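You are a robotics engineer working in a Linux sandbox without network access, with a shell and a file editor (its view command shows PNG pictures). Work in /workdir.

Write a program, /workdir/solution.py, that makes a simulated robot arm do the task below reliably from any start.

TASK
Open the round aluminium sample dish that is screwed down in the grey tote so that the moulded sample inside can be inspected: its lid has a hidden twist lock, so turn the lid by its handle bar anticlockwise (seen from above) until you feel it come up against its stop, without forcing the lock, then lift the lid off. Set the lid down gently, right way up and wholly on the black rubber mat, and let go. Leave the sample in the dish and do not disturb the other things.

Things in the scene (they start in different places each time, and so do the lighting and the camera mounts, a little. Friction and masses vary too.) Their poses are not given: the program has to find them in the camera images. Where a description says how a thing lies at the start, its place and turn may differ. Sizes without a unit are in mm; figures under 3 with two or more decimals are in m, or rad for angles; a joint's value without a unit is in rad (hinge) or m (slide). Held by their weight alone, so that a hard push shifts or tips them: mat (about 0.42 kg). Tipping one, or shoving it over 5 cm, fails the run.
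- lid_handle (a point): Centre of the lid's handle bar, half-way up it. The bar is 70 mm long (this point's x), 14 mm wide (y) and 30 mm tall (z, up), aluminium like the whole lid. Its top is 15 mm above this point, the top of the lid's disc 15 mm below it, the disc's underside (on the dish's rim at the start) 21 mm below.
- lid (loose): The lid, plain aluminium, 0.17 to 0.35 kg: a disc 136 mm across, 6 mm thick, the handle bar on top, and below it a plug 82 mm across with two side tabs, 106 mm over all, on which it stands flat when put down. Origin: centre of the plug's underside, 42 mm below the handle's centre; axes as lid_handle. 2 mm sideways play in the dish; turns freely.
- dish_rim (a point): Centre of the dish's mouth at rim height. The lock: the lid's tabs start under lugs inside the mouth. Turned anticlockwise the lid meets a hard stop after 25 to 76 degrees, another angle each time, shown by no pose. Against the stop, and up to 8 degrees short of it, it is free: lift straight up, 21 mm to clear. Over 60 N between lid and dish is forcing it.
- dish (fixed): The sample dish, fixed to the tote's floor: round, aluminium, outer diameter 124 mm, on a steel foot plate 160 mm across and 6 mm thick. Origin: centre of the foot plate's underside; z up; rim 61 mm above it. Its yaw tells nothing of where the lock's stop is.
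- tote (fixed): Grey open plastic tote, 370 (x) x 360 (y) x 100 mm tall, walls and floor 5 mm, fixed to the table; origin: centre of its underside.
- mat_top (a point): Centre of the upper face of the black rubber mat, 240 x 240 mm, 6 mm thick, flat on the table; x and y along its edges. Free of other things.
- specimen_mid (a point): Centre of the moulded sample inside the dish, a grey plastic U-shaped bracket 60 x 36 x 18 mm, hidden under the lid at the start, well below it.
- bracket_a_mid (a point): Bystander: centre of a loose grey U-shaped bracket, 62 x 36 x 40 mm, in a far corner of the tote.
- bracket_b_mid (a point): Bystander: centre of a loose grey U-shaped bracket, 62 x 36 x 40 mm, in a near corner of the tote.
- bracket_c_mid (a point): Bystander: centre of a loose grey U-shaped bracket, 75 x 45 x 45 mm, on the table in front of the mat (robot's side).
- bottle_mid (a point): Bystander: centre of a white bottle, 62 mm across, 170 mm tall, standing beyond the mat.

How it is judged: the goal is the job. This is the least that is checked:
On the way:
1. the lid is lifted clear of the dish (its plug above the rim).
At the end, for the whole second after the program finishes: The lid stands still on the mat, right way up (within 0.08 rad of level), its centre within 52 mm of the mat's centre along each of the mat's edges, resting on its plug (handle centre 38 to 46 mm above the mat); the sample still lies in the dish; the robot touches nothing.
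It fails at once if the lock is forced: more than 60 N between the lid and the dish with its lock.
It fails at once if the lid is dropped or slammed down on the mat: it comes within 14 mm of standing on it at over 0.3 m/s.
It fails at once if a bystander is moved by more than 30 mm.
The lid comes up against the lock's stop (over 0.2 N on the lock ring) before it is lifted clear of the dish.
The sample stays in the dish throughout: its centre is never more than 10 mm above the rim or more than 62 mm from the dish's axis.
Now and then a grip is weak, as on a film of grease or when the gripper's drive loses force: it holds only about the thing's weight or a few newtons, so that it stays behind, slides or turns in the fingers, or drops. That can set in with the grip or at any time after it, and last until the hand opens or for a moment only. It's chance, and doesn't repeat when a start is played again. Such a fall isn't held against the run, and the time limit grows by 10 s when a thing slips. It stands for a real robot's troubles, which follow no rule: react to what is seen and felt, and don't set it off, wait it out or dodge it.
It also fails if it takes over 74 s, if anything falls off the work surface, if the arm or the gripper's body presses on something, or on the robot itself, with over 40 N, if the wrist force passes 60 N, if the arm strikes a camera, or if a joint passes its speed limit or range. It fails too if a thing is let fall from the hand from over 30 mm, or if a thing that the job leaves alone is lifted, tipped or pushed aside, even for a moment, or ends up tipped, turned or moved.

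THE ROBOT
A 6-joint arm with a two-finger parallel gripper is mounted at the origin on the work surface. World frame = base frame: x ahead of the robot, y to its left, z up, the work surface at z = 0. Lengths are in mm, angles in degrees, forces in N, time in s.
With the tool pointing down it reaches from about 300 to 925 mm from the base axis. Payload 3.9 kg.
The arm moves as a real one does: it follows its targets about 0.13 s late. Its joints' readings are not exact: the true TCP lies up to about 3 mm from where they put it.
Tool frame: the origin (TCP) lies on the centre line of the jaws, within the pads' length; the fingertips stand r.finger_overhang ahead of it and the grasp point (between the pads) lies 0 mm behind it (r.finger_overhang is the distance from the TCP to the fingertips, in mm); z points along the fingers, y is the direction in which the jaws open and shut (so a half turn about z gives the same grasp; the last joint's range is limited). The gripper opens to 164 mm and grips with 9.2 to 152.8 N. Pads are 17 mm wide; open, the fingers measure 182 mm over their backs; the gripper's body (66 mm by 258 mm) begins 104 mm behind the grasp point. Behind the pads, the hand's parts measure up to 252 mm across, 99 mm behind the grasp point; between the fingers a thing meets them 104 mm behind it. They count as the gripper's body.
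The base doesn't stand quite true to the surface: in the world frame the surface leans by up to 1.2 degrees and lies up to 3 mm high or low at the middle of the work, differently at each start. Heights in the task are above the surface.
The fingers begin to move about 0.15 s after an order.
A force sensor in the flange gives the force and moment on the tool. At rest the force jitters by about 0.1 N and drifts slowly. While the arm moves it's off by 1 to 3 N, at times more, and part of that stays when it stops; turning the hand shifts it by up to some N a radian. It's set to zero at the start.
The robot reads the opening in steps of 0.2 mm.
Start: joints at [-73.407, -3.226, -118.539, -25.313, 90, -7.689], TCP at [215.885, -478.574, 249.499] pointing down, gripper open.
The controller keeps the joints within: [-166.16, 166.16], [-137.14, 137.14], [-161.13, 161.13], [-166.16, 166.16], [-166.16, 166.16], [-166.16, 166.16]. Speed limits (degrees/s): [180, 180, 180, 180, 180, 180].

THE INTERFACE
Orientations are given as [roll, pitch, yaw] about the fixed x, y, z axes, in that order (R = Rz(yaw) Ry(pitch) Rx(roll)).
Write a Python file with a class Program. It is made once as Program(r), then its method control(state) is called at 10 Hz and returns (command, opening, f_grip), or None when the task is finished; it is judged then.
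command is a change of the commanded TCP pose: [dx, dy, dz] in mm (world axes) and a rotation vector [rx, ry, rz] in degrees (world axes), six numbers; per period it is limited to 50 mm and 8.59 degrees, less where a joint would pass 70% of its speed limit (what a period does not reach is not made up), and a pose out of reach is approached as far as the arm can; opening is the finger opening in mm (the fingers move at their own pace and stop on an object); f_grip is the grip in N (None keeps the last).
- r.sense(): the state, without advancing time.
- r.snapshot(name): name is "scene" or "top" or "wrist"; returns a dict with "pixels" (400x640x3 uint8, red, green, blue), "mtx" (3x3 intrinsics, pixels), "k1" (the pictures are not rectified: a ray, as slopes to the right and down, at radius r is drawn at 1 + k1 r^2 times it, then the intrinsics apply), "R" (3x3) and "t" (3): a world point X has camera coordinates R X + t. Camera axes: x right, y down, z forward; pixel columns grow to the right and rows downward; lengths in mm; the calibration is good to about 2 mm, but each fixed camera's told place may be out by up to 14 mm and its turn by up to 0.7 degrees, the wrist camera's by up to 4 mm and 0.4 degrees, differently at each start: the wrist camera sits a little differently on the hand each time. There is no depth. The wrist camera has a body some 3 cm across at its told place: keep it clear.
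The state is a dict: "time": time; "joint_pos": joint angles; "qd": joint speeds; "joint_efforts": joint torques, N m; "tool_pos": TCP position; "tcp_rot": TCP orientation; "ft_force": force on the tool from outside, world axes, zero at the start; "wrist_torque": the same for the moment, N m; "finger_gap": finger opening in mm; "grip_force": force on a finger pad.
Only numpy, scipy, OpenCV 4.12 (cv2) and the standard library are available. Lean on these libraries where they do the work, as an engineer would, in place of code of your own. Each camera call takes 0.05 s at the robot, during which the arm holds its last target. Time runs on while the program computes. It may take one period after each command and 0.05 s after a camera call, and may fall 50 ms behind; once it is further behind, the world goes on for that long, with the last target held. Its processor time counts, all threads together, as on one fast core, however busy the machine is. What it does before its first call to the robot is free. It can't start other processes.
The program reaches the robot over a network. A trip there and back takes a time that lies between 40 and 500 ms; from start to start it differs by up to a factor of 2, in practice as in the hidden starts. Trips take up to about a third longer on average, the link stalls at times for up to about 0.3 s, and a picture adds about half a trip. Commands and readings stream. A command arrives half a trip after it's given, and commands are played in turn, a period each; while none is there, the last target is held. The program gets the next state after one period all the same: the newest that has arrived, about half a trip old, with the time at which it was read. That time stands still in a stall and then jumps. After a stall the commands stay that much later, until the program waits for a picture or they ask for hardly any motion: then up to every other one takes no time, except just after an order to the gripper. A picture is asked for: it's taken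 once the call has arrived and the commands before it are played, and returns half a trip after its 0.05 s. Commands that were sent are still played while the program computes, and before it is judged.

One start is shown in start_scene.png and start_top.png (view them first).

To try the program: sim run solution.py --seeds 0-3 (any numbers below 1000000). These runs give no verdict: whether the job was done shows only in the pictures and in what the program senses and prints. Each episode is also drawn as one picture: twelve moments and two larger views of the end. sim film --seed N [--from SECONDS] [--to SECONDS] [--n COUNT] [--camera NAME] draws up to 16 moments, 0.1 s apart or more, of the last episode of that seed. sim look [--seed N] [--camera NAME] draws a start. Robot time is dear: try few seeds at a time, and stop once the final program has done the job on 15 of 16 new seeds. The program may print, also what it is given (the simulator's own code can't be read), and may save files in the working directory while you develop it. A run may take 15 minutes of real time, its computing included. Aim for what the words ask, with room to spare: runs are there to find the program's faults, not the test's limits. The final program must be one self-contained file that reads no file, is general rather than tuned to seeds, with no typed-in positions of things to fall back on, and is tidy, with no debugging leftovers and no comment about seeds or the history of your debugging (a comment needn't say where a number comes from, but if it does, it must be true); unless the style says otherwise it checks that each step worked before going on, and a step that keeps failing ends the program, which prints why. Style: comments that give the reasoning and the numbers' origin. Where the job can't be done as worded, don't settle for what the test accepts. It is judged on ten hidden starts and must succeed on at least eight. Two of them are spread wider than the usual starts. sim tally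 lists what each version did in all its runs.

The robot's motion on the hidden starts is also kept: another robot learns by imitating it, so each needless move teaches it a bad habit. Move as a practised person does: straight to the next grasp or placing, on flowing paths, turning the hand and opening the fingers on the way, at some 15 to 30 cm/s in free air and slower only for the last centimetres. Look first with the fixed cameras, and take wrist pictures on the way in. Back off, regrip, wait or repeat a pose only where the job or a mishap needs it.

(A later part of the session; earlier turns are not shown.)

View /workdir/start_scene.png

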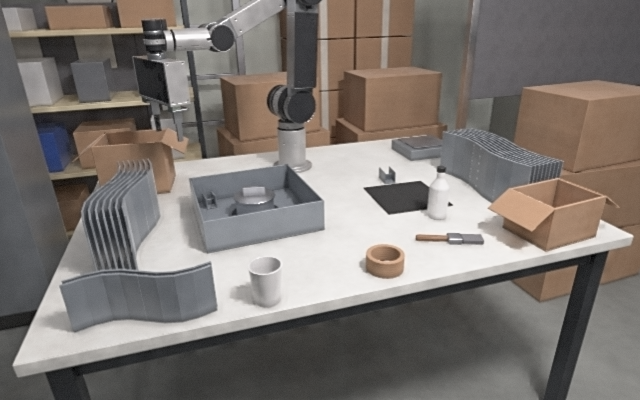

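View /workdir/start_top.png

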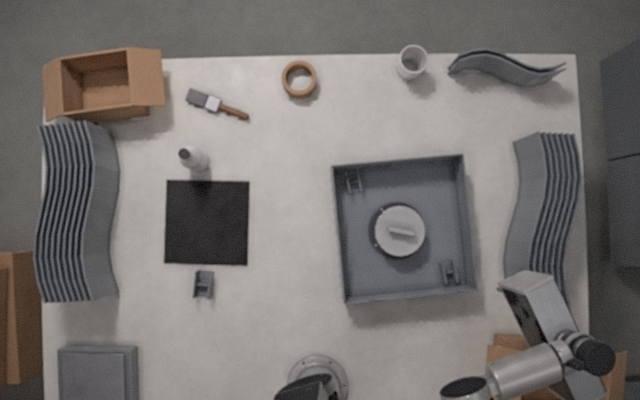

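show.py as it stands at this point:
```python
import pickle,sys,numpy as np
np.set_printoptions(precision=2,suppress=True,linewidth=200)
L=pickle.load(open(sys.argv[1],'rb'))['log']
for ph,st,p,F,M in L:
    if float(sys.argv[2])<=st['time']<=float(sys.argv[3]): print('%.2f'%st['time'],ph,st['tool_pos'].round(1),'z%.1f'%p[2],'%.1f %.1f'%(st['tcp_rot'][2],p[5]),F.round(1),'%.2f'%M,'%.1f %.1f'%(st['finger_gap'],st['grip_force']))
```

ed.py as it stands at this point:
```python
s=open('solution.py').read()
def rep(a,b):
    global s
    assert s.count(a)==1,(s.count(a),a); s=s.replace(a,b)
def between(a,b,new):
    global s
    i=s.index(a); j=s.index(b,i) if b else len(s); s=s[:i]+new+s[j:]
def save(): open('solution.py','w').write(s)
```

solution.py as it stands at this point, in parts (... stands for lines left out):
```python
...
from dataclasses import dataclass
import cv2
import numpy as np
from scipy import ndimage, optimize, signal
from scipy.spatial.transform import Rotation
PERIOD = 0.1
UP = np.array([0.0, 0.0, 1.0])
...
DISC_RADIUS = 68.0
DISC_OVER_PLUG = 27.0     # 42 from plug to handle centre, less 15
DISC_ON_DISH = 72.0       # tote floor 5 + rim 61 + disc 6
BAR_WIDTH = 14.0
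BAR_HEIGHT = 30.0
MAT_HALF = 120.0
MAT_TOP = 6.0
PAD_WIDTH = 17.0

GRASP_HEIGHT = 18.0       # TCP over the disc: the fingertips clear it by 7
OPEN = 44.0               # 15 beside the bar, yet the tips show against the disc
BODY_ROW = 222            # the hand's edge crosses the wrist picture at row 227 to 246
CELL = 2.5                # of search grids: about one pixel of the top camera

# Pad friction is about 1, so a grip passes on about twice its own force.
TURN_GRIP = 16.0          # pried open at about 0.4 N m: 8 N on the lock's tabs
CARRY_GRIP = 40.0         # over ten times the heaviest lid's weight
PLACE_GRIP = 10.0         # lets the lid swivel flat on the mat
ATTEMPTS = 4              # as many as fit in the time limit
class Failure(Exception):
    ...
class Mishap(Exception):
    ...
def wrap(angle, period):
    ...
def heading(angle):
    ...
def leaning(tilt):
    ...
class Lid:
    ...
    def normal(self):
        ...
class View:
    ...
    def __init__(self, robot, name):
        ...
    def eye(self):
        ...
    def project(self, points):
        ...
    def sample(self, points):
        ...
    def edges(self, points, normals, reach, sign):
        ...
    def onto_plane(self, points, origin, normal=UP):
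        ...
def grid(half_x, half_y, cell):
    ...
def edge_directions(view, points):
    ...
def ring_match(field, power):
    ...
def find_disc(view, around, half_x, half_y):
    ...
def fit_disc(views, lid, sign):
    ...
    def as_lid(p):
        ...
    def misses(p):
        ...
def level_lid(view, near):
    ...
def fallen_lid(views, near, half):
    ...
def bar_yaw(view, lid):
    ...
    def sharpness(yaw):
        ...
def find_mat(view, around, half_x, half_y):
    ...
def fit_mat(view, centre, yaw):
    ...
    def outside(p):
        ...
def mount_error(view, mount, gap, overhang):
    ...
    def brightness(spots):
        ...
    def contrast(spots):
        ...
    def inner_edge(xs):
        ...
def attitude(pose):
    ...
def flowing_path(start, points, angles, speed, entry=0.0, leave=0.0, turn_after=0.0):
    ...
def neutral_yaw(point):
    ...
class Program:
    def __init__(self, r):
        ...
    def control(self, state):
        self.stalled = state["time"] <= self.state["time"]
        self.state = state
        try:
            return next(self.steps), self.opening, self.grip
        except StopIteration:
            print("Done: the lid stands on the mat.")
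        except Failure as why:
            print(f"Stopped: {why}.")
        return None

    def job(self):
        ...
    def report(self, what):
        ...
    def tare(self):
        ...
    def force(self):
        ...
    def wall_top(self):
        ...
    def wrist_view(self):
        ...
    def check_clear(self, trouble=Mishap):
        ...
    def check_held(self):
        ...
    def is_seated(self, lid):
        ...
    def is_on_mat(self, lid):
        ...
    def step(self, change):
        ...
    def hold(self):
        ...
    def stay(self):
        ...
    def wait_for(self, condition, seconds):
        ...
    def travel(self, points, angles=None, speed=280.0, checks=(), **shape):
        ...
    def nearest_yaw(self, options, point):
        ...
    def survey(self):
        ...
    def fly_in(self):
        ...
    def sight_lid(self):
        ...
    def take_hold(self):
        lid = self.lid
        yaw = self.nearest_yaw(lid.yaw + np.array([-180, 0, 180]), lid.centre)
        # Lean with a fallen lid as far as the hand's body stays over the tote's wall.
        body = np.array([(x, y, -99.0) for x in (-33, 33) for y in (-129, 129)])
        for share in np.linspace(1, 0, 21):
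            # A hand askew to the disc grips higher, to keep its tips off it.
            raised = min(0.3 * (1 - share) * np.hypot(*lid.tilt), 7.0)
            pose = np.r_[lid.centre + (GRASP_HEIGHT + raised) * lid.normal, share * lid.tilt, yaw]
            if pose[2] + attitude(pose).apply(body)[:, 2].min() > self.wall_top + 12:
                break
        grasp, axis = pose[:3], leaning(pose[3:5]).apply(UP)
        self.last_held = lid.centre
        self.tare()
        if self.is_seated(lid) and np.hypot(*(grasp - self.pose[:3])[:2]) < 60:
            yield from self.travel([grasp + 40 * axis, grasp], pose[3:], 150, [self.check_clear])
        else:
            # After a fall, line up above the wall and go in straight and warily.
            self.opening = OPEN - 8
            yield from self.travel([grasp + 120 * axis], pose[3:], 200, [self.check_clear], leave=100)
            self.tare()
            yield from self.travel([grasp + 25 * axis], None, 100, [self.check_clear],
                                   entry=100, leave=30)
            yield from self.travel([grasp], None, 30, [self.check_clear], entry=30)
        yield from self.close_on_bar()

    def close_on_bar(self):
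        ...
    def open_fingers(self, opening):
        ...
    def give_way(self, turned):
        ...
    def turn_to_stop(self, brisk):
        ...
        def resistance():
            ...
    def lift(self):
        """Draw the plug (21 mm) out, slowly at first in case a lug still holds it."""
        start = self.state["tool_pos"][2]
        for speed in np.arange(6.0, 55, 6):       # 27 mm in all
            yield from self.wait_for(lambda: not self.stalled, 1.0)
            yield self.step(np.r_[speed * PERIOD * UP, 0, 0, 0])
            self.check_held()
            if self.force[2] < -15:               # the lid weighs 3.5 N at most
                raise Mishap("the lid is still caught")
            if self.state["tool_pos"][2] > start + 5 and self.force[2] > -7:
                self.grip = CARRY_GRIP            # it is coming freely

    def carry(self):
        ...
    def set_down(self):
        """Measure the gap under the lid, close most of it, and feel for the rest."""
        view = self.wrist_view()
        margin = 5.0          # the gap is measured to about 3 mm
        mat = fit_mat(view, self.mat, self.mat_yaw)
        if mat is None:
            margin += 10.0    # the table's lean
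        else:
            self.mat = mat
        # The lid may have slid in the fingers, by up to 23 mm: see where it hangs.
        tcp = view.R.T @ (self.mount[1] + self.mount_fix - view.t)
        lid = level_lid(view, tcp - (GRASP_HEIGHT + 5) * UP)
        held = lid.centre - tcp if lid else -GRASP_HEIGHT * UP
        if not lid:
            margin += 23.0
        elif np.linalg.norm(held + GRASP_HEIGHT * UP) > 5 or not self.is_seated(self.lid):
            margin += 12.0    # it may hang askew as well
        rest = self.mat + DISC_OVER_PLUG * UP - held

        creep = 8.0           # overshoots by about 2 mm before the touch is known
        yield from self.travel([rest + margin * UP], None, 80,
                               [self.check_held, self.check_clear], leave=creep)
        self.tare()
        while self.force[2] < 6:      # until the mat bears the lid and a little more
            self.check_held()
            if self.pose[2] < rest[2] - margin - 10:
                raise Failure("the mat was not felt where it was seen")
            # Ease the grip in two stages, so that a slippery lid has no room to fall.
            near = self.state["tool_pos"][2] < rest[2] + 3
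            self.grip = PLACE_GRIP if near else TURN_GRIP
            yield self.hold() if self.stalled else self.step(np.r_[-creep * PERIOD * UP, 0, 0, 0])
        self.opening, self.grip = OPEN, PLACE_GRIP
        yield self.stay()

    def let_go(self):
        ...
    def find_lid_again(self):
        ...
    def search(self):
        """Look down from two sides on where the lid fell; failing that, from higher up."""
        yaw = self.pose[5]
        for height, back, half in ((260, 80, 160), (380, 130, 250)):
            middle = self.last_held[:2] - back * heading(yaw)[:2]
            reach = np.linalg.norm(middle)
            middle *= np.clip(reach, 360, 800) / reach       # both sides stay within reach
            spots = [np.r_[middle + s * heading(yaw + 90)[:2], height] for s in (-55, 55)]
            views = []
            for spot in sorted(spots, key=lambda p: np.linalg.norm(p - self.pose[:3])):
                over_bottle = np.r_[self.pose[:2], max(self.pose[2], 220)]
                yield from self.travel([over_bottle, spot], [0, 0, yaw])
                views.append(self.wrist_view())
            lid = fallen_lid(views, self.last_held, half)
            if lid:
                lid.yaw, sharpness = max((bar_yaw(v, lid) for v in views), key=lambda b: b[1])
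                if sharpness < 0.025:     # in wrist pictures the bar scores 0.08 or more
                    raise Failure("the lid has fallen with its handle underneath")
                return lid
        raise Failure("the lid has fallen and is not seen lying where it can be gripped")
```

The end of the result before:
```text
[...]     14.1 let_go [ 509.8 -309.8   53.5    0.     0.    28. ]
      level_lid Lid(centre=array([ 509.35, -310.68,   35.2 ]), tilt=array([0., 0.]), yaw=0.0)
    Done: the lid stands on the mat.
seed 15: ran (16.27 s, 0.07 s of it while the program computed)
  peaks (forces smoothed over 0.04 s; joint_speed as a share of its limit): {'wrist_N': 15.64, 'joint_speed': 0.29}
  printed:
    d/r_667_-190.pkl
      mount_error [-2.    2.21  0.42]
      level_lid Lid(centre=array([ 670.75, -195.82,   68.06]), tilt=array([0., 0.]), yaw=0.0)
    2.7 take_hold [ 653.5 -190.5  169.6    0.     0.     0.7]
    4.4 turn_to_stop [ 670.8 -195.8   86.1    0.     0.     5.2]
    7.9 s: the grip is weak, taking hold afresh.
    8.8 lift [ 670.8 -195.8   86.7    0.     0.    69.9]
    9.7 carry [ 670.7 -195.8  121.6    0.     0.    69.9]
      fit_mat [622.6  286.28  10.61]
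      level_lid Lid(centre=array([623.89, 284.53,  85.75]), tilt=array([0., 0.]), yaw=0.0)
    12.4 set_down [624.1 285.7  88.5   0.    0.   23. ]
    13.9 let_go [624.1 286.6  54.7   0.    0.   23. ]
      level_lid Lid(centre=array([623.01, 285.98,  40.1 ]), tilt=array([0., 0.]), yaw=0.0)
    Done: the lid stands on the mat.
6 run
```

```bash
cd /workdir; python3 show.py d/r_582_-155.pkl 10.6 13.2; echo; python3 show.py d/r_405_-297.pkl 3.4 7;echo; python3 show.py d/r_405_-297.pkl 10.8 12.1; echo; python3 show.py d/r_667_-190.pkl 7.2 9.3
```

```bash
cd /workdir; cp $(ls -t pics/film_*_11.png|head -1) a.png; cp $(sim film --seed 10 --from 10.8 --to 13.5 --n 12 --camera wrist | awk '{print $2}') b.png
```

View /workdir/a.png

View /workdir/b.png

```text
10.68 set_down [494.4 258.5 104.4] z88.5 29.2 29.1 [-2.3 -1.1 -1.5] -0.07 13.9 39.7
10.93 set_down [493.9 258.7  92.7] z81.7 29.1 29.1 [-2.1 -0.7  0.4] -0.07 13.9 39.7
11.03 set_down [493.8 258.9  91.3] z74.5 29.1 29.1 [-2.2 -0.5  0.6] -0.07 13.9 39.7
11.12 set_down [493.3 259.2  87.2] z67.2 29.1 29.1 [-0.9 -0.8  1.2] -0.10 13.9 39.7
11.22 set_down [492.3 259.6  80.6] z60.2 29.1 29.1 [-1.8 -0.8 -0. ] -0.08 13.9 39.7
11.32 set_down [491.2 260.   73.2] z56.9 29.1 29.1 [-1.5 -0.9  0.1] -0.10 13.9 39.7
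11.43 set_down [490.3 260.4  65.9] z56.1 29.1 29.1 [0. 0. 0.] -0.10 13.9 39.7
11.53 set_down [489.5 260.7  60.2] z55.3 29.1 29.1 [-0.1 -0.  -0.5] -0.09 13.9 15.9
11.62 set_down [489.3 260.9  57.4] z54.5 29.1 29.1 [ 0.3 -0.   0.1] -0.10 13.9 15.9
11.72 set_down [489.4 261.   56.3] z53.7 29.1 29.1 [ 0.1 -0.   0.1] -0.09 13.9 15.9
11.82 set_down [489.5 261.1  55.5] z52.9 29.1 29.1 [-0.   0.4 -0.1] -0.09 13.9 15.9
11.93 set_down [489.4 261.1  54.7] z52.1 29.1 29.1 [-0.2  0.3 -0. ] -0.08 13.9 15.9
12.03 set_down [489.4 261.1  53.9] z51.3 29.1 29.1 [0.  0.1 0.2] -0.08 13.9 9.9
12.12 set_down [489.6 261.1  53.3] z50.5 29.1 29.1 [-0.7 -2.2  5.6] -0.17 13.9 10.0
12.22 set_down [489.9 261.2  52.7] z49.7 29.1 29.1 [0.3 0.2 3.2] -0.08 14.1 7.3
12.32 set_down [489.5 261.   51.5] z48.9 29.1 29.1 [ 0.4 -0.3  2.5] -0.09 14.1 5.3
12.43 set_down [489.4 261.   50.6] z48.1 29.1 29.1 [ 0.5 -0.7  3.1] -0.09 14.1 5.3
12.53 set_down [489.7 261.   50. ] z50.0 29.1 29.1 [ 0.9 -2.8  6.8] -0.09 14.1 6.0
12.62 let_go [490.4 261.3  50. ] z50.0 29.1 29.1 [ 0.5 -1.7 12.4] -0.08 14.3 7.0
12.72 let_go [490.5 261.3  50. ] z50.0 29.1 29.1 [ 1.5 -0.9  8.5] -0.08 14.3 4.3
12.82 let_go [490.2 260.8  50.1] z53.0 29.1 29.1 [ 3.2 -4.7  8. ] -0.10 22.4 2.8
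12.93 let_go [490.2 260.6  50.2] z61.9 29.1 29.1 [ 3.1 -5.1  8.6] -0.09 36.5 3.2
13.03 let_go [488.9 260.8  50.5] z76.8 29.1 29.1 [0.3 0.3 0.7] -0.09 43.0 0.0
13.12 let_go [487.8 260.6  54.6] z95.9 29.1 29.1 [-0.1  0.2  0.2] -0.08 43.8 0.0

3.40 take_hold [ 421.8 -297.6   86.1] z82.1 -159.0 -159.1 [0. 0. 0.] 0.04 44.1 0.0
3.50 take_hold [ 421.8 -297.8   83.3] z82.1 -159.0 -159.1 [0. 0. 0.] 0.04 44.1 0.2
3.60 take_hold [ 422.1 -298.5   83.2] z82.1 -159.0 -159.1 [0. 0. 0.] 0.03 36.9 0.8
3.70 take_hold [ 422.  -298.6   83.2] z82.1 -159.1 -159.1 [-0.  -0.3 -0.1] 0.05 23.0 0.9
3.80 take_hold [ 422.  -298.6   83.1] z82.1 -159.1 -159.1 [-0.1  1.4  1.8] 0.00 13.9 16.3
3.90 turn_to_stop [ 422.  -298.6   83.1] z82.1 -159.1 -155.3 [-0.8  2.5  4. ] 0.01 13.9 16.4
4.00 turn_to_stop [ 422.  -298.6   83.1] z82.2 -159.1 -151.5 [-0.8  2.1  4.2] -0.00 13.9 16.4
4.10 turn_to_stop [ 422.  -298.7   83.2] z82.2 -157.8 -147.7 [-0.4  0.9  2.6] 0.11 13.9 16.2
4.20 turn_to_stop [ 422.  -298.7   83.2] z82.2 -154.7 -143.9 [-0.9  1.6  2. ] 0.12 13.9 16.3
4.30 turn_to_stop [ 422.  -298.7   83.1] z82.2 -151.1 -140.1 [-0.8  1.2  1.7] 0.12 13.9 16.3
4.40 turn_to_stop [ 422.  -298.7   83.2] z82.2 -147.4 -137.7 [-0.5  1.2  3. ] 0.11 13.9 16.3
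4.50 turn_to_stop [ 422.  -298.7   83.2] z82.2 -143.6 -135.3 [-0.9  0.5  2.8] 0.11 13.9 16.4
4.60 turn_to_stop [ 422.  -298.7   83.2] z82.2 -140.3 -132.9 [-1.4  1.   2.8] 0.12 13.9 16.4
4.70 turn_to_stop [ 422.  -298.7   83.2] z82.2 -137.6 -130.5 [-0.7  0.3  2.4] 0.09 13.9 16.5
4.80 turn_to_stop [ 421.9 -298.7   83.1] z82.2 -135.2 -128.1 [-0.8  0.7  2.9] 0.10 13.9 16.5
4.90 turn_to_stop [ 422.  -298.7   83.2] z82.2 -132.7 -125.7 [-1.2  0.5  2.4] 0.10 13.9 16.6
5.00 turn_to_stop [ 421.9 -298.7   83.1] z82.2 -130.3 -123.3 [-1.2 -0.7  2.5] 0.11 13.9 16.6
5.10 turn_to_stop [ 421.9 -298.7   83.1] z82.2 -127.9 -120.9 [-1.5 -0.5  2.3] 0.09 13.9 17.9
5.20 turn_to_stop [ 422.  -298.7   83.1] z82.2 -125.5 -118.5 [-0.6 -0.2  2.1] 0.09 13.9 17.9
5.30 turn_to_stop [ 422.  -298.7   83.2] z82.2 -123.1 -116.1 [-0.9 -0.1  2.4] 0.10 13.9 18.0
5.40 turn_to_stop [ 421.9 -298.7   83.1] z82.2 -120.7 -113.7 [-0.4 -0.3  2.8] 0.10 13.9 18.0
5.50 turn_to_stop [ 422.  -298.7   83.1] z82.2 -118.3 -111.3 [-1.9  0.7  4.5] 0.20 14.1 19.2
5.60 turn_to_stop [ 421.9 -298.7   83.1] z82.2 -115.9 -115.8 [-2.6  0.6  5.8] 0.24 14.5 19.3
5.70 turn_to_stop [ 421.7 -298.8   83.1] z82.5 -113.6 -120.2 [-9.9  5.5 17. ] 0.74 14.8 26.8
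5.80 turn_to_stop [ 421.7 -298.8   83.1] z82.8 -113.6 -122.8 [-9.4  7.7 19.4] 0.53 14.8 25.6
5.90 turn_to_stop [ 421.8 -298.8   83.1] z83.0 -116.6 -124.1 [-1.4  0.3 10.2] -0.10 14.3 18.5
6.00 lift [ 421.8 -298.7   83.1] z83.6 -120.1 -124.1 [-0.2  0.3  3.9] -0.07 14.1 18.5
6.10 lift [ 421.7 -298.5   83.1] z84.8 -122.5 -124.1 [-0.8  0.   3.5] -0.05 14.1 18.6
6.20 lift [ 421.4 -298.3   83.1] z86.6 -123.6 -124.1 [0.2 0.1 1.3] -0.01 14.1 18.6
6.30 lift [ 420.9 -297.8   83.4] z89.0 -124.0 -124.1 [ 0.1 -0.4 -1.9] 0.02 14.1 17.7
6.40 lift [ 420.4 -297.3   84.2] z92.0 -124.0 -124.1 [-0.4 -0.2 -5.2] 0.02 14.1 15.6
6.50 lift [ 420.8 -297.6   86.5] z95.6 -124.1 -124.1 [-0.8  0.2 -5.3] 0.02 14.1 15.6
6.60 lift [ 421.1 -297.9   89.4] z99.8 -124.1 -124.1 [-0.6  0.3 -5.1] 0.03 14.1 15.6
6.70 lift [ 421.3 -298.2   92.8] z104.6 -124.1 -124.1 [-0.5  0.  -6.1] 0.02 13.9 39.4
6.80 lift [ 421.4 -298.2   96.6] z110.0 -124.1 -124.1 [-0.5 -0.2 -5.9] 0.02 13.9 39.4
6.90 carry [ 421.4 -298.3  100.9] z118.2 -124.1 -124.1 [0. 0. 0.] 0.02 13.9 39.4
7.00 carry [ 421.5 -298.3  105.9] z131.9 -124.1 -124.1 [-0.2  0.6 -0. ] 0.01 13.9 39.4

10.84 set_down [519.2 263.6  56.4] z44.7 -29.7 -29.8 [0. 0. 0.] -0.01 13.9 39.4
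10.94 set_down [519.5 264.   49.9] z43.9 -29.8 -29.8 [ 0.  -0.1 -0.3] -0.01 13.9 16.0
11.04 set_down [519.6 264.2  46.4] z43.1 -29.8 -29.8 [ 0.1 -0.4  0.7] 0.01 13.9 15.9
11.14 set_down [519.9 264.4  45.2] z42.3 -29.8 -29.8 [-0.  -0.3  0.2] 0.00 13.9 15.9
11.24 set_down [520.  264.4  44.4] z41.5 -29.8 -29.8 [ 0.  -0.3  0.4] -0.01 13.9 15.9
11.34 set_down [520.  264.4  43.6] z40.7 -29.8 -29.8 [ 0.2 -0.3  0.7] -0.00 13.9 15.9
11.44 set_down [520.  264.4  42.7] z39.9 -29.8 -29.8 [-0.  -0.2 -0.1] -0.01 13.9 15.9
11.54 set_down [519.9 264.4  41.9] z39.1 -29.8 -29.8 [ 0.1 -0.3  0.3] -0.00 13.9 10.0
11.64 set_down [520.  264.6  41.3] z41.3 -29.8 -29.8 [-6.2 -0.7  9.9] 0.09 13.9 10.0
11.74 let_go [520.1 264.6  41.1] z41.3 -29.8 -29.8 [-19.6  -8.   30.7] 0.04 13.9 14.5
11.84 let_go [520.  264.6  41.1] z41.3 -29.8 -29.8 [-10.6  -4.6  16.7] 0.04 13.9 12.5
11.94 let_go [519.9 263.9  41.1] z44.3 -29.8 -29.8 [-2.3 -4.   8.6] 0.01 21.0 2.8
12.04 let_go [519.8 263.8  41.2] z53.2 -29.8 -29.8 [-1.9 -3.7  8. ] 0.00 34.9 2.6

7.21 turn_to_stop [ 670.9 -195.9   86.4] z86.1 70.9 78.0 [-0.1 -3.7  1. ] -0.09 13.9 16.0
7.31 turn_to_stop [ 670.9 -195.9   86.4] z86.1 73.3 80.4 [-0.8 -3.5  0.7] -0.09 13.9 16.0
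7.41 turn_to_stop [ 670.6 -195.8   86.1] z86.1 75.6 82.8 [-3.5 -2.6  1.4] 0.06 14.1 16.0
7.51 turn_to_stop [ 670.5 -195.8   86.1] z86.1 78.0 78.3 [-3.7 -1.8  1.4] 0.10 14.5 16.1
7.61 turn_to_stop [ 670.5 -195.7   86. ] z86.1 80.4 73.8 [-4.5 -2.3  1.5] 0.13 15.0 16.1
7.71 turn_to_stop [ 670.4 -195.7   86. ] z86.1 80.8 71.2 [-4.2 -2.8  1. ] 0.08 15.2 16.0
7.81 turn_to_stop [ 670.4 -195.7   86. ] z86.1 77.8 69.9 [-3.5 -3.   1. ] 0.07 14.5 16.0
7.91 turn_to_stop [ 670.4 -195.7   86. ] z86.1 74.2 69.9 [-0.6 -3.1 -0.7] -0.09 13.9 16.0
8.01 turn_to_stop [ 670.5 -195.7   86. ] z86.1 71.7 69.9 [-0.3 -2.8 -1.9] -0.14 13.9 16.0
8.11 turn_to_stop [ 670.4 -195.7   86. ] z86.1 70.5 69.9 [-0.2 -2.7 -1.6] -0.12 13.9 16.0
8.21 turn_to_stop [ 670.4 -195.7   86. ] z86.1 70.1 69.9 [ 0.2 -3.3  0.6] -0.12 19.7 0.0
8.31 turn_to_stop [ 670.5 -195.8   86. ] z86.1 70.0 69.9 [-0.2 -2.8 -0.1] -0.12 23.4 0.0
8.41 turn_to_stop [ 670.5 -195.7   86. ] z86.1 70.0 69.9 [-0.1 -3.   0.2] -0.12 23.9 0.0
8.51 turn_to_stop [ 670.6 -195.8   86.2] z86.1 69.9 69.9 [ 0.1 -3.6  0.5] -0.13 24.1 0.0
8.61 turn_to_stop [ 670.8 -195.8   86.3] z86.1 69.9 69.9 [-0.1 -3.   0.3] -0.13 18.0 0.0
8.71 turn_to_stop [ 670.8 -195.9   86.3] z86.1 69.9 69.9 [-0.1 -3.  -0.9] -0.12 13.9 16.0
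8.81 lift [ 670.8 -195.9   86.3] z86.7 69.9 69.9 [-0.1 -3.  -1.1] -0.13 13.9 16.0
8.91 lift [ 670.8 -196.    86.4] z87.9 69.9 69.9 [-0.3 -3.  -1.1] -0.13 13.9 16.0
9.01 lift [ 670.8 -196.1   86.4] z89.7 69.9 69.9 [-0.  -3.2 -1.7] -0.12 13.9 16.0
9.11 lift [ 670.8 -196.2   86.7] z92.1 69.9 69.9 [ 0.2 -3.1 -2.2] -0.14 13.9 16.0
9.21 lift [ 670.8 -196.2   88. ] z95.1 69.9 69.9 [ 0.1 -3.5 -2. ] -0.12 13.9 16.0
```

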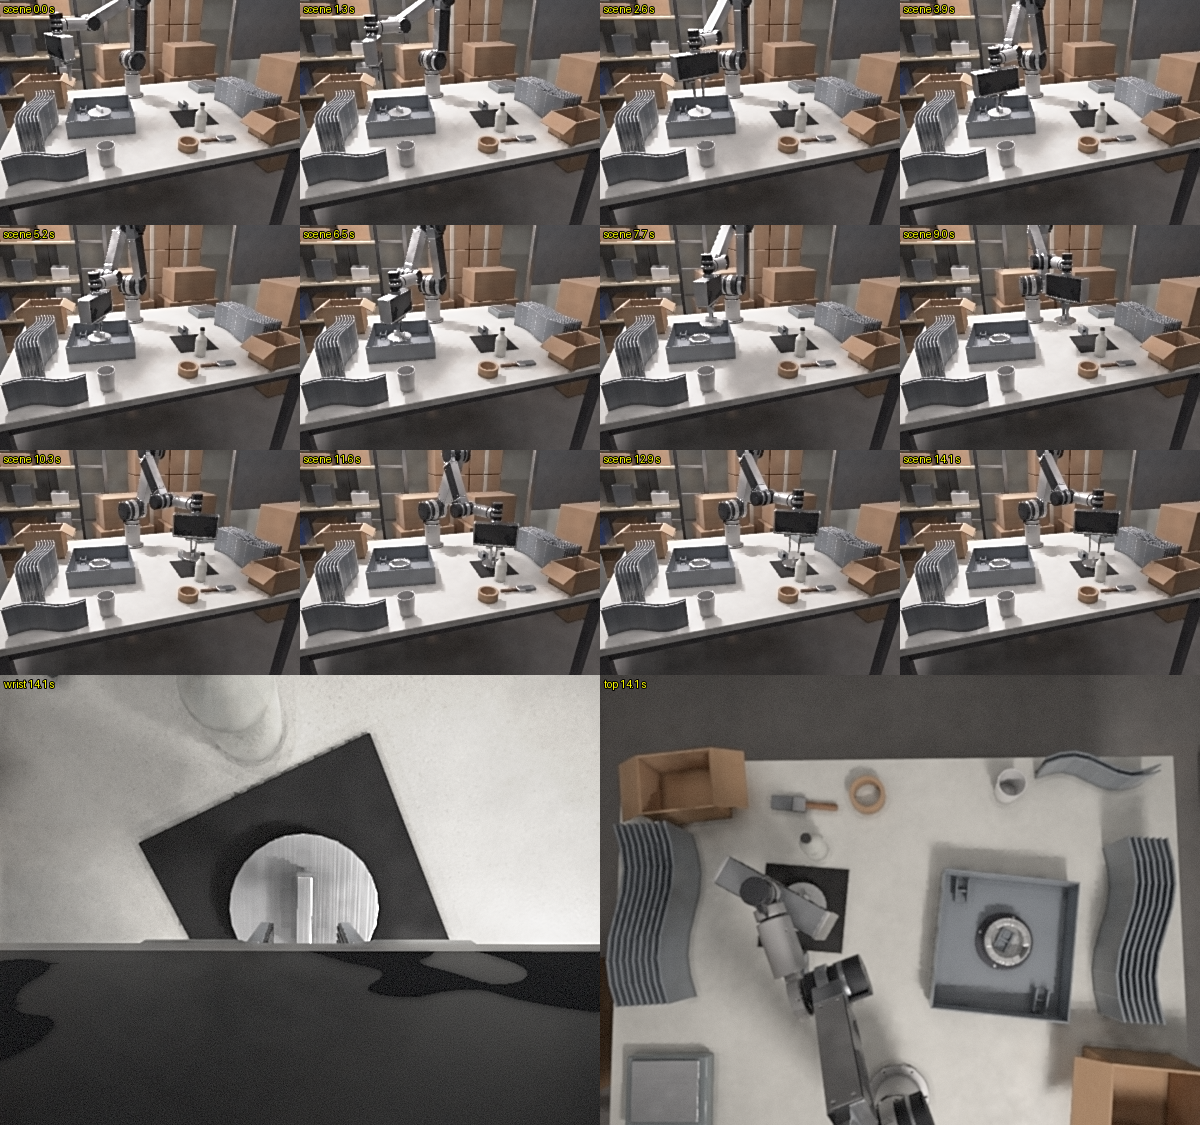

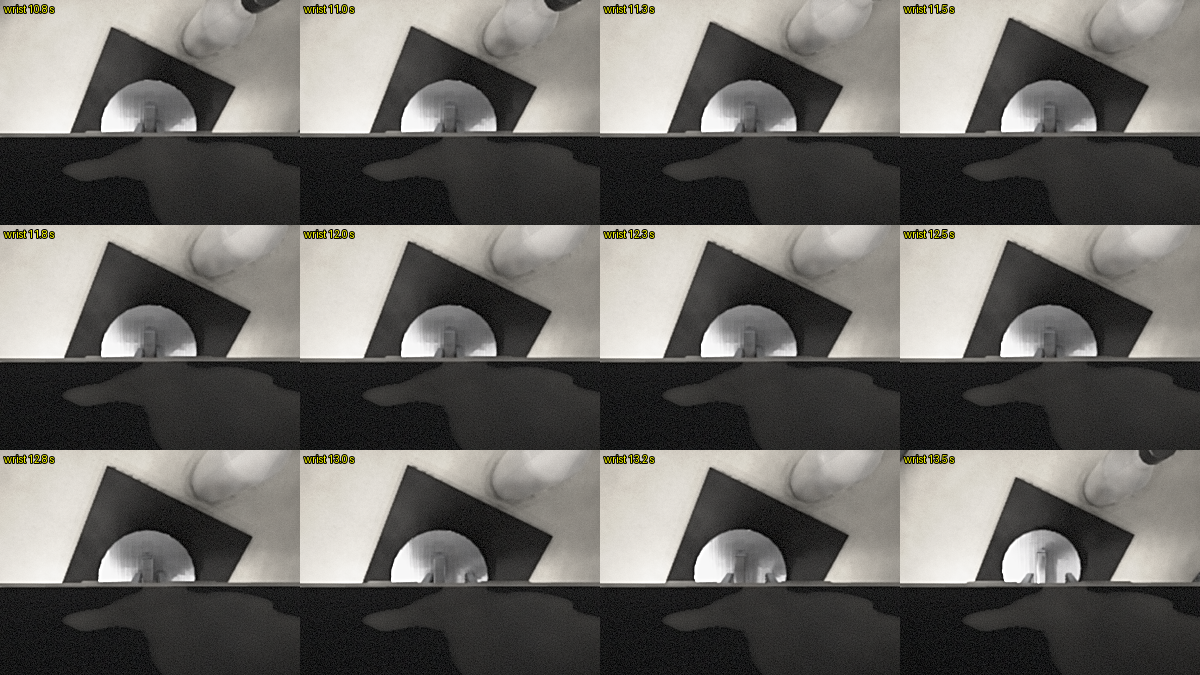

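```bash
cd /workdir; cat > e4.py <<'E'
from ed import *
rep("GRASP_HEIGHT = 18.0       # TCP over the disc: the fingertips clear it by 7\n",
"GRASP_HEIGHT = 23.0       # TCP over the disc: tips 12 clear, as it is seen up to 8 too low\n")
rep("self.force[2] > -7:","self.force[2] > -9:")
rep("sharpness < 0.025:     # in wrist pictures the bar scores 0.08 or more","sharpness < 0.012:     # from these heights the bar has scored 0.03 or more")
rep("from these heights the bar","from the lower height the bar")
rep('''            if self.pose[2] < rest[2] - margin - 10:
                raise Failure("the mat was not felt where it was seen")
''','''            if self.state["tool_pos"][2] < rest[2] - margin:
                # By the picture it is down, so a weak grip is sliding along the bar.
                raise Mishap("the mat was hardly felt, letting go to look")
''')
rep("The lid may have slid in the fingers, by up to 23 mm:","The lid may have slid in the fingers, by up to 20 mm:"); rep("margin += 23.0","margin += 20.0")
rep('''            print("Done: the lid stands on the mat.")''','''            off = np.hypot(*(self.lid.centre - self.mat)[:2])
            print(f"Done: the lid stands on the mat, {off:.0f} mm from its centre.")''')
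rep('''            yield from self.travel([grasp + 120 * axis], pose[3:], 200, [self.check_clear], leave=100)''','''            yield from self.travel([grasp + 120 * axis], pose[3:], 200, [self.check_clear],
                                   leave=100)''')
save()
E
python3 e4.py; sed -n '/^class Program/,$p' solution.py; python3 -m pyflakes solution.py; sim run solution.py --seeds 100-105
```

```text
class Program:
    def __init__(self, r):
        self.robot = r
        self.state = r.sense()
        self.stalled = False
        yaw = self.state["tcp_rot"][2]
        self.sent = Rotation.from_euler("xyz", self.state["tcp_rot"], degrees=True)
        self.pose = np.r_[self.state["tool_pos"], 0.0, 0.0, yaw]       # as commanded
        self.opening, self.grip = OPEN, TURN_GRIP
        self.mount = None                  # wrist camera on the hand, as told
        self.mount_fix = np.zeros(3)
        self.lid = None                    # where the lid was last seen
        self.seat = None                   # its place on the dish
        self.mat, self.mat_yaw = None, 0.0
        self.last_held = None              # where the lid was last between the fingers
        self.tare()
        self.steps = self.job()

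    def control(self, state):
        self.stalled = state["time"] <= self.state["time"]
        self.state = state
        try:
            return next(self.steps), self.opening, self.grip
        except StopIteration:
            off = np.hypot(*(self.lid.centre - self.mat)[:2])
            print(f"Done: the lid stands on the mat, {off:.0f} mm from its centre.")
        except Failure as why:
            print(f"Stopped: {why}.")
        return None

    def job(self):
        self.survey()
        yield from self.fly_in()
        yield from self.sight_lid()
        for attempt in range(ATTEMPTS):
            try:
                yield from self.take_hold()
                if self.is_seated(self.lid):
                    # At first the stop is at least 25 degrees away.
                    yield from self.turn_to_stop(brisk=0.0 if attempt else 18.0)
                yield from self.lift()
                yield from self.carry()
                yield from self.set_down()
            except Mishap as what:
                self.report(what)
                if np.linalg.norm(self.force) > 15:
                    yield self.stay()
            yield from self.let_go()
            yield from self.find_lid_again()
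            if self.is_on_mat(self.lid):
                return
        raise Failure(f"the lid is not on the mat after {ATTEMPTS} attempts")

    def report(self, what):
        print(f"{self.state['time']:.1f} s: {what}.")

    # ------------------------------------------------------------ senses

    def tare(self):
        """The force sensor drifts with every move, so zero it before each contact."""
        self.force_zero = np.array(self.state["ft_force"])

    @property
    def force(self):
        return self.state["ft_force"] - self.force_zero

    @property
    def wall_top(self):
        """Height of the tote's edge, by the height at which the lid was seen."""
        return self.seat[2] - DISC_ON_DISH + 100

    def wrist_view(self):
        view = View(self.robot, "wrist")
        view.t = view.t + self.mount_fix
        return view

    def check_clear(self, trouble=Mishap):
        # Drift and the lid's weight come to about 10 N at most.
        if np.linalg.norm(self.force) > 18:
            raise trouble("the hand met something on its way")

    def check_held(self):
        if self.state["finger_gap"] < BAR_WIDTH - 4:
            raise Mishap("the lid slipped out of the fingers")
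        self.last_held = self.state["tool_pos"] - GRASP_HEIGHT * UP

    def is_seated(self, lid):
        off = lid.centre - self.seat
        return np.hypot(*off[:2]) < 8 and abs(off[2]) < 5

    def is_on_mat(self, lid):
        """Flat and wholly on it, which allows the centre 52 mm along each edge."""
        off = lid.centre - self.mat - DISC_OVER_PLUG * UP
        along_edges = heading(self.mat_yaw + np.array([0.0, 90.0])) @ off
        return np.abs(along_edges).max() < 35 and abs(off[2]) < 14 and np.hypot(*lid.tilt) < 6

    # ------------------------------------------------------------ moves

    def step(self, change):
        """The command that changes the pose by this much."""
        self.pose = self.pose + change
        before, self.sent = self.sent, attitude(self.pose)
        return np.r_[change[:3], (self.sent * before.inv()).as_rotvec(degrees=True)]

    def hold(self):
        return self.step(np.zeros(6))

    def stay(self):
        """After a contact, take back the vertical travel that is still under way."""
        return self.step(np.r_[(self.state["tool_pos"] - self.pose[:3]) * UP, 0, 0, 0])

    def wait_for(self, condition, seconds):
        for _ in range(round(seconds / PERIOD)):
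            if condition():
                return True
            yield self.hold()
        return condition()

    def travel(self, points, angles=None, speed=280.0, checks=(), **shape):
        angles = self.pose[3:] if angles is None else np.asarray(angles)
        for pose in flowing_path(self.pose, points, angles, speed, **shape):
            yield self.step(pose - self.pose)
            for check in checks:
                check()

    def nearest_yaw(self, options, point):
        """The option that needs least turning, with the last joint well within its range."""
        return min((yaw for yaw in options if abs(yaw - neutral_yaw(point)) < 140),
                   key=lambda yaw: abs(yaw - self.pose[5]))

    # ------------------------------------------------------------ steps

    def survey(self):
        """Find lid and mat anywhere in the arm's reach, to within about 30 mm."""
        wrist = View(self.robot, "wrist")
        self.mount = (wrist.R @ self.sent.as_matrix(), wrist.R @ self.pose[:3] + wrist.t)
        top = View(self.robot, "top")
        ahead = np.array([550.0, 0.0, 0.0])
        centre, score = find_disc(top, ahead + DISC_ON_DISH * UP, 420, 650)
        if score < 0.55:      # the lid scores over 0.8, anything else under 0.5
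            raise Failure("the top camera does not show the lid")
        self.lid = Lid(centre, np.zeros(2))
        self.lid.yaw, _ = bar_yaw(top, self.lid)
        self.mat, self.mat_yaw = find_mat(top, ahead + MAT_TOP * UP, 420, 650)

    def fly_in(self):
        # Of the two grasps, take the one that keeps the last joint within 130
        # degrees all through the turn, and so the camera away from the forearm.
        middle = neutral_yaw(self.lid.centre) - 40
        yaw = middle + wrap(self.lid.yaw - middle, 180)
        # Stop over the lid and a little back, so that the hand hides less of it.
        goal = self.lid.centre + 100 * UP - 15 * heading(yaw)
        # Stay well above the bottle (170) until over the tote.
        back = self.pose[:2] - goal[:2]
        over_tote = np.r_[goal[:2] + 90 * back / np.linalg.norm(back), 230]
        yield from self.travel([over_tote, goal], [0, 0, yaw])

    def sight_lid(self):
        """Measure the lid from just above it, with the fingertips as reference."""
        for _ in range(3):
            view = View(self.robot, "wrist")
            self.mount_fix = mount_error(view, self.mount, self.state["finger_gap"],
                                         self.robot.finger_overhang)
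            view.t = view.t + self.mount_fix
            lid = level_lid(view, self.lid.centre)
            if lid:
                lid.yaw, _ = bar_yaw(view, lid)
                # The top camera errs by much the same at the mat.
                self.mat[:2] += (lid.centre - self.lid.centre)[:2]
                self.lid, self.seat = lid, lid.centre
                return
            yield from self.travel([self.pose[:3] + 25 * UP - 20 * heading(self.pose[5])])
        raise Failure("the wrist camera does not show the lid")

    def take_hold(self):
        lid = self.lid
        yaw = self.nearest_yaw(lid.yaw + np.array([-180, 0, 180]), lid.centre)
        # Lean with a fallen lid as far as the hand's body stays over the tote's wall.
        body = np.array([(x, y, -99.0) for x in (-33, 33) for y in (-129, 129)])
        for share in np.linspace(1, 0, 21):
            # A hand askew to the disc grips higher, to keep its tips off it.
            raised = min(0.3 * (1 - share) * np.hypot(*lid.tilt), 7.0)
            pose = np.r_[lid.centre + (GRASP_HEIGHT + raised) * lid.normal, share * lid.tilt, yaw]
            if pose[2] + attitude(pose).apply(body)[:, 2].min() > self.wall_top + 12:
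                break
        grasp, axis = pose[:3], leaning(pose[3:5]).apply(UP)
        self.last_held = lid.centre
        self.tare()
        if self.is_seated(lid) and np.hypot(*(grasp - self.pose[:3])[:2]) < 60:
            yield from self.travel([grasp + 40 * axis, grasp], pose[3:], 150, [self.check_clear])
        else:
            # After a fall, line up above the wall and go in straight and warily.
            self.opening = OPEN - 8
            yield from self.travel([grasp + 120 * axis], pose[3:], 200, [self.check_clear],
                                   leave=100)
            self.tare()
            yield from self.travel([grasp + 25 * axis], None, 100, [self.check_clear],
                                   entry=100, leave=30)
            yield from self.travel([grasp], None, 30, [self.check_clear], entry=30)
        yield from self.close_on_bar()

    def close_on_bar(self):
        # The fingers take 0.35 s to reach the bar; the arm has settled by then.
        self.opening, self.grip = 0.0, TURN_GRIP
        for _ in range(15):
            gap = self.state["finger_gap"]
            if gap > BAR_WIDTH + 12:
                self.tare()
            yield self.hold()
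            if gap < BAR_WIDTH + 1.5:
                break
        if not -3 < self.state["finger_gap"] - BAR_WIDTH < 6:
            raise Mishap("the fingers did not close on the bar")

    def open_fingers(self, opening):
        self.opening = opening
        if not (yield from self.wait_for(lambda: self.state["finger_gap"] > BAR_WIDTH + 6, 2.0)):
            raise Failure("the fingers do not open")

    def give_way(self, turned):
        """A small shift that eases the force between lid and dish.

        The arm's stiffness is about 12 N/mm, so 0.02 mm/N a period stays stable
        with three periods' delay. The dead band covers the sensor's drift,
        sideways about 0.09 N for each degree turned.
        """
        band = 3.0 + 0.09 * turned * np.array([1, 1, 0])
        return np.clip(0.02 * (self.force - np.clip(self.force, -band, band)), -0.4, 0.4)

    def turn_to_stop(self, brisk):
        """Turn anticlockwise, faster for `brisk` degrees, to the stop, and ease off it."""
        start = self.pose[5]
        closed = self.state["finger_gap"]
        torques = [self.state["wrist_torque"][2]]

        def resistance():
            """Torque beyond the recent friction and drift; how far the jaws are pried."""
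            return (np.median(torques[-7:]) - self.state["wrist_torque"][2],
                    max(self.state["finger_gap"] - closed, 0.0))

        while True:
            self.check_held()
            yaw = self.pose[5] + wrap(self.state["tcp_rot"][2] - self.pose[5], 360)
            turned = self.pose[5] - start
            torque, pried = resistance()
            # Friction takes under 0.1 N m. A weak grip cannot build up torque,
            # but the stopped bar still pries it open (two steps of the reading).
            if torque > 0.19 or pried > 0.35:
                break
            if yaw - start > 88:      # the stop is within 76
                raise Failure("the lid turns without meeting a stop")
            closed = min(closed, self.state["finger_gap"])
            if not self.stalled:
                torques.append(self.state["wrist_torque"][2])
            if self.stalled or self.pose[5] - yaw > 17:      # never turn on blindly
                yield self.hold()
            else:
                rate = 38.0 if turned < brisk else 24.0
                yield self.step(np.r_[self.give_way(turned), 0, 0, rate * PERIOD])

        # By then the hand is past the stop: 1.7 degrees of give, and 4.5 for each
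        # mm pried (from logged turns). The lid is free for 8 degrees before it.
        back = yaw - 1.7 - 4.5 * pried - 3.5 - self.pose[5]
        for share in (0.35, 0.35, 0.2, 0.1):
            yield self.step(np.r_[self.give_way(turned), 0, 0, share * back])
            torque, pried = np.maximum((torque, pried), resistance())
        # A sound grip takes over 0.3 N m before the bar turns in it.
        if (pried > 0.5 and torque < 0.25) or self.state["grip_force"] < 0.85 * self.grip:
            self.report("the grip is weak, taking hold afresh")
            yield from self.open_fingers(BAR_WIDTH + 10)
            yield from self.close_on_bar()

    def lift(self):
        """Draw the plug (21 mm) out, slowly at first in case a lug still holds it."""
        start = self.state["tool_pos"][2]
        for speed in np.arange(6.0, 55, 6):       # 27 mm in all
            yield from self.wait_for(lambda: not self.stalled, 1.0)
            yield self.step(np.r_[speed * PERIOD * UP, 0, 0, 0])
            self.check_held()
            if self.force[2] < -15:               # the lid weighs 3.5 N at most
                raise Mishap("the lid is still caught")
            if self.state["tool_pos"][2] > start + 5 and self.force[2] > -9:
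                self.grip = CARRY_GRIP            # it is coming freely

    def carry(self):
        """Over the tote's wall to 40 mm above the mat."""
        here = self.pose[:3]
        hang = GRASP_HEIGHT + DISC_OVER_PLUG
        goal = self.mat + (40 + hang) * UP
        beyond, side = heading(self.mat_yaw), heading(self.mat_yaw + 90)
        x, y = (here - self.mat) @ beyond, (here - self.mat) @ side
        if max(abs(x), abs(y)) < MAT_HALF:        # it fell on this side of the wall
            height = goal[2] + 20
        elif self.is_seated(self.lid):            # 35 spare covers a lid that sags in the grip
            height = self.wall_top + hang + 35
        else:                                     # it may hang askew, hard by the wall
            height = self.wall_top + hang + 80
        height = max(height, here[2] + 20)
        points = [np.r_[here[:2], height]]
        # The bottle stands beyond the mat, so come in from the mat's side.
        if abs(y) > 220 and x > 0.25 * abs(y):
            points.append(np.r_[(self.mat + 40 * beyond + 170 * np.sign(y) * side)[:2], height])
        points += [np.r_[goal[:2], height], goal]
        # Likewise turn, as little as will do, until the hand's long body lies
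        # within 25 degrees of the mat's far edge: it ends below the bottle's top.
        square = self.mat_yaw + np.array([-180, 0, 180])
        yaw = self.nearest_yaw(np.clip(self.pose[5], square - 25, square + 25), self.mat)
        self.tare()
        self.grip = CARRY_GRIP
        # A knock here ends the job, since letting go would drop the lid.
        yield from self.travel(points, [0, 0, yaw], 250,
                               [self.check_held, lambda: self.check_clear(Failure)],
                               entry=55, turn_after=20)

    def set_down(self):
        """Measure the gap under the lid, close most of it, and feel for the rest."""
        view = self.wrist_view()
        margin = 5.0          # the gap is measured to about 3 mm
        mat = fit_mat(view, self.mat, self.mat_yaw)
        if mat is None:
            margin += 10.0    # the table's lean
        else:
            self.mat = mat
        # The lid may have slid in the fingers, by up to 20 mm: see where it hangs.
        tcp = view.R.T @ (self.mount[1] + self.mount_fix - view.t)
        lid = level_lid(view, tcp - (GRASP_HEIGHT + 5) * UP)
        held = lid.centre - tcp if lid else -GRASP_HEIGHT * UP
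        if not lid:
            margin += 20.0
        elif np.linalg.norm(held + GRASP_HEIGHT * UP) > 5 or not self.is_seated(self.lid):
            margin += 12.0    # it may hang askew as well
        rest = self.mat + DISC_OVER_PLUG * UP - held

        creep = 8.0           # overshoots by about 2 mm before the touch is known
        yield from self.travel([rest + margin * UP], None, 80,
                               [self.check_held, self.check_clear], leave=creep)
        self.tare()
        while self.force[2] < 6:      # until the mat bears the lid and a little more
            self.check_held()
            if self.state["tool_pos"][2] < rest[2] - margin:
                # By the picture it is down, so a weak grip is sliding along the bar.
                raise Mishap("the mat was hardly felt, letting go to look")
            # Ease the grip in two stages, so that a slippery lid has no room to fall.
            near = self.state["tool_pos"][2] < rest[2] + 3
            self.grip = PLACE_GRIP if near else TURN_GRIP
            yield self.hold() if self.stalled else self.step(np.r_[-creep * PERIOD * UP, 0, 0, 0])
        self.opening, self.grip = OPEN, PLACE_GRIP
        yield self.stay()

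    def let_go(self):
        """Open, and rise until the fingers are well clear and the lid is in view."""
        yield from self.open_fingers(OPEN)
        rise = self.last_held[2] + 90 - self.pose[2]
        if rise > 5:
            axis = leaning(self.pose[3:5]).apply(UP)
            yield from self.travel([self.pose[:3] + rise * axis], speed=200)

    def find_lid_again(self):
        """See where the lid is: as a rule on the mat or the dish, right below."""
        view = self.wrist_view()
        lid = level_lid(view, self.last_held)
        if lid and (self.is_on_mat(lid) or self.is_seated(lid)):
            lid.yaw, _ = bar_yaw(view, lid)
            self.lid = lid
        else:
            self.lid = yield from self.search()

    def search(self):
        """Look down from two sides on where the lid fell; failing that, from higher up."""
        yaw = self.pose[5]
        for height, back, half in ((260, 80, 160), (380, 130, 250)):
            middle = self.last_held[:2] - back * heading(yaw)[:2]
            reach = np.linalg.norm(middle)
            middle *= np.clip(reach, 360, 800) / reach       # both sides stay within reach
            spots = [np.r_[middle + s * heading(yaw + 90)[:2], height] for s in (-55, 55)]
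            views = []
            for spot in sorted(spots, key=lambda p: np.linalg.norm(p - self.pose[:3])):
                over_bottle = np.r_[self.pose[:2], max(self.pose[2], 220)]
                yield from self.travel([over_bottle, spot], [0, 0, yaw])
                views.append(self.wrist_view())
            lid = fallen_lid(views, self.last_held, half)
            if lid:
                lid.yaw, sharpness = max((bar_yaw(v, lid) for v in views), key=lambda b: b[1])
                if sharpness < 0.012:     # from the lower height the bar has scored 0.03 or more
                    raise Failure("the lid has fallen with its handle underneath")
                return lid
        raise Failure("the lid has fallen and is not seen lying where it can be gripped")
seed 100: ran (14.47 s)
  peaks (forces smoothed over 0.04 s; joint_speed as a share of its limit): {'wrist_N': 20.22, 'joint_speed': 0.29}
  printed:
    Done: the lid stands on the mat, 0 mm from its centre.
seed 101: ran (15.79 s)
  peaks (forces smoothed over 0.04 s; joint_speed as a share of its limit): {'wrist_N': 19.18, 'joint_speed': 0.23}
  printed:
    6.9 s: the grip is weak, taking hold afresh.
    Done: the lid stands on the mat, 2 mm from its centre.
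seed 102: ran (14.83 s)
  peaks (forces smoothed over 0.04 s; joint_speed as a share of its limit): {'wrist_N': 20.17, 'joint_speed': 0.56}
  printed:
    Done: the lid stands on the mat, 1 mm from its centre.
seed 103: ran (16.79 s, 0.05 s of it while the program computed)
  peaks (forces smoothed over 0.04 s; joint_speed as a share of its limit): {'wrist_N': 20.64, 'joint_speed': 0.22}
  printed:
    Done: the lid stands on the mat, 1 mm from its centre.
seed 104: ran (15.52 s)
  peaks (forces smoothed over 0.04 s; joint_speed as a share of its limit): {'wrist_N': 14.12, 'joint_speed': 0.5}
  printed:
    Done: the lid stands on the mat, 1 mm from its centre.
seed 105: ran (15.77 s)
  peaks (forces smoothed over 0.04 s; joint_speed as a share of its limit): {'wrist_N': 23.11, 'joint_speed': 0.21}
  printed:
    6.3 s: the grip is weak, taking hold afresh.
    Done: the lid stands on the mat, 1 mm from its centre.
seed 100 drawn, picture: /workdir/pics/film_27_100.png
seed 101 drawn, picture: /workdir/pics/film_27_101.png
seed 102 drawn, picture: /workdir/pics/film_27_102.png
seed 103 drawn, picture: /workdir/pics/film_27_103.png
seed 104 drawn, picture: /workdir/pics/film_27_104.png
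seed 105 drawn, picture: /workdir/pics/film_27_105.png
6 run
```

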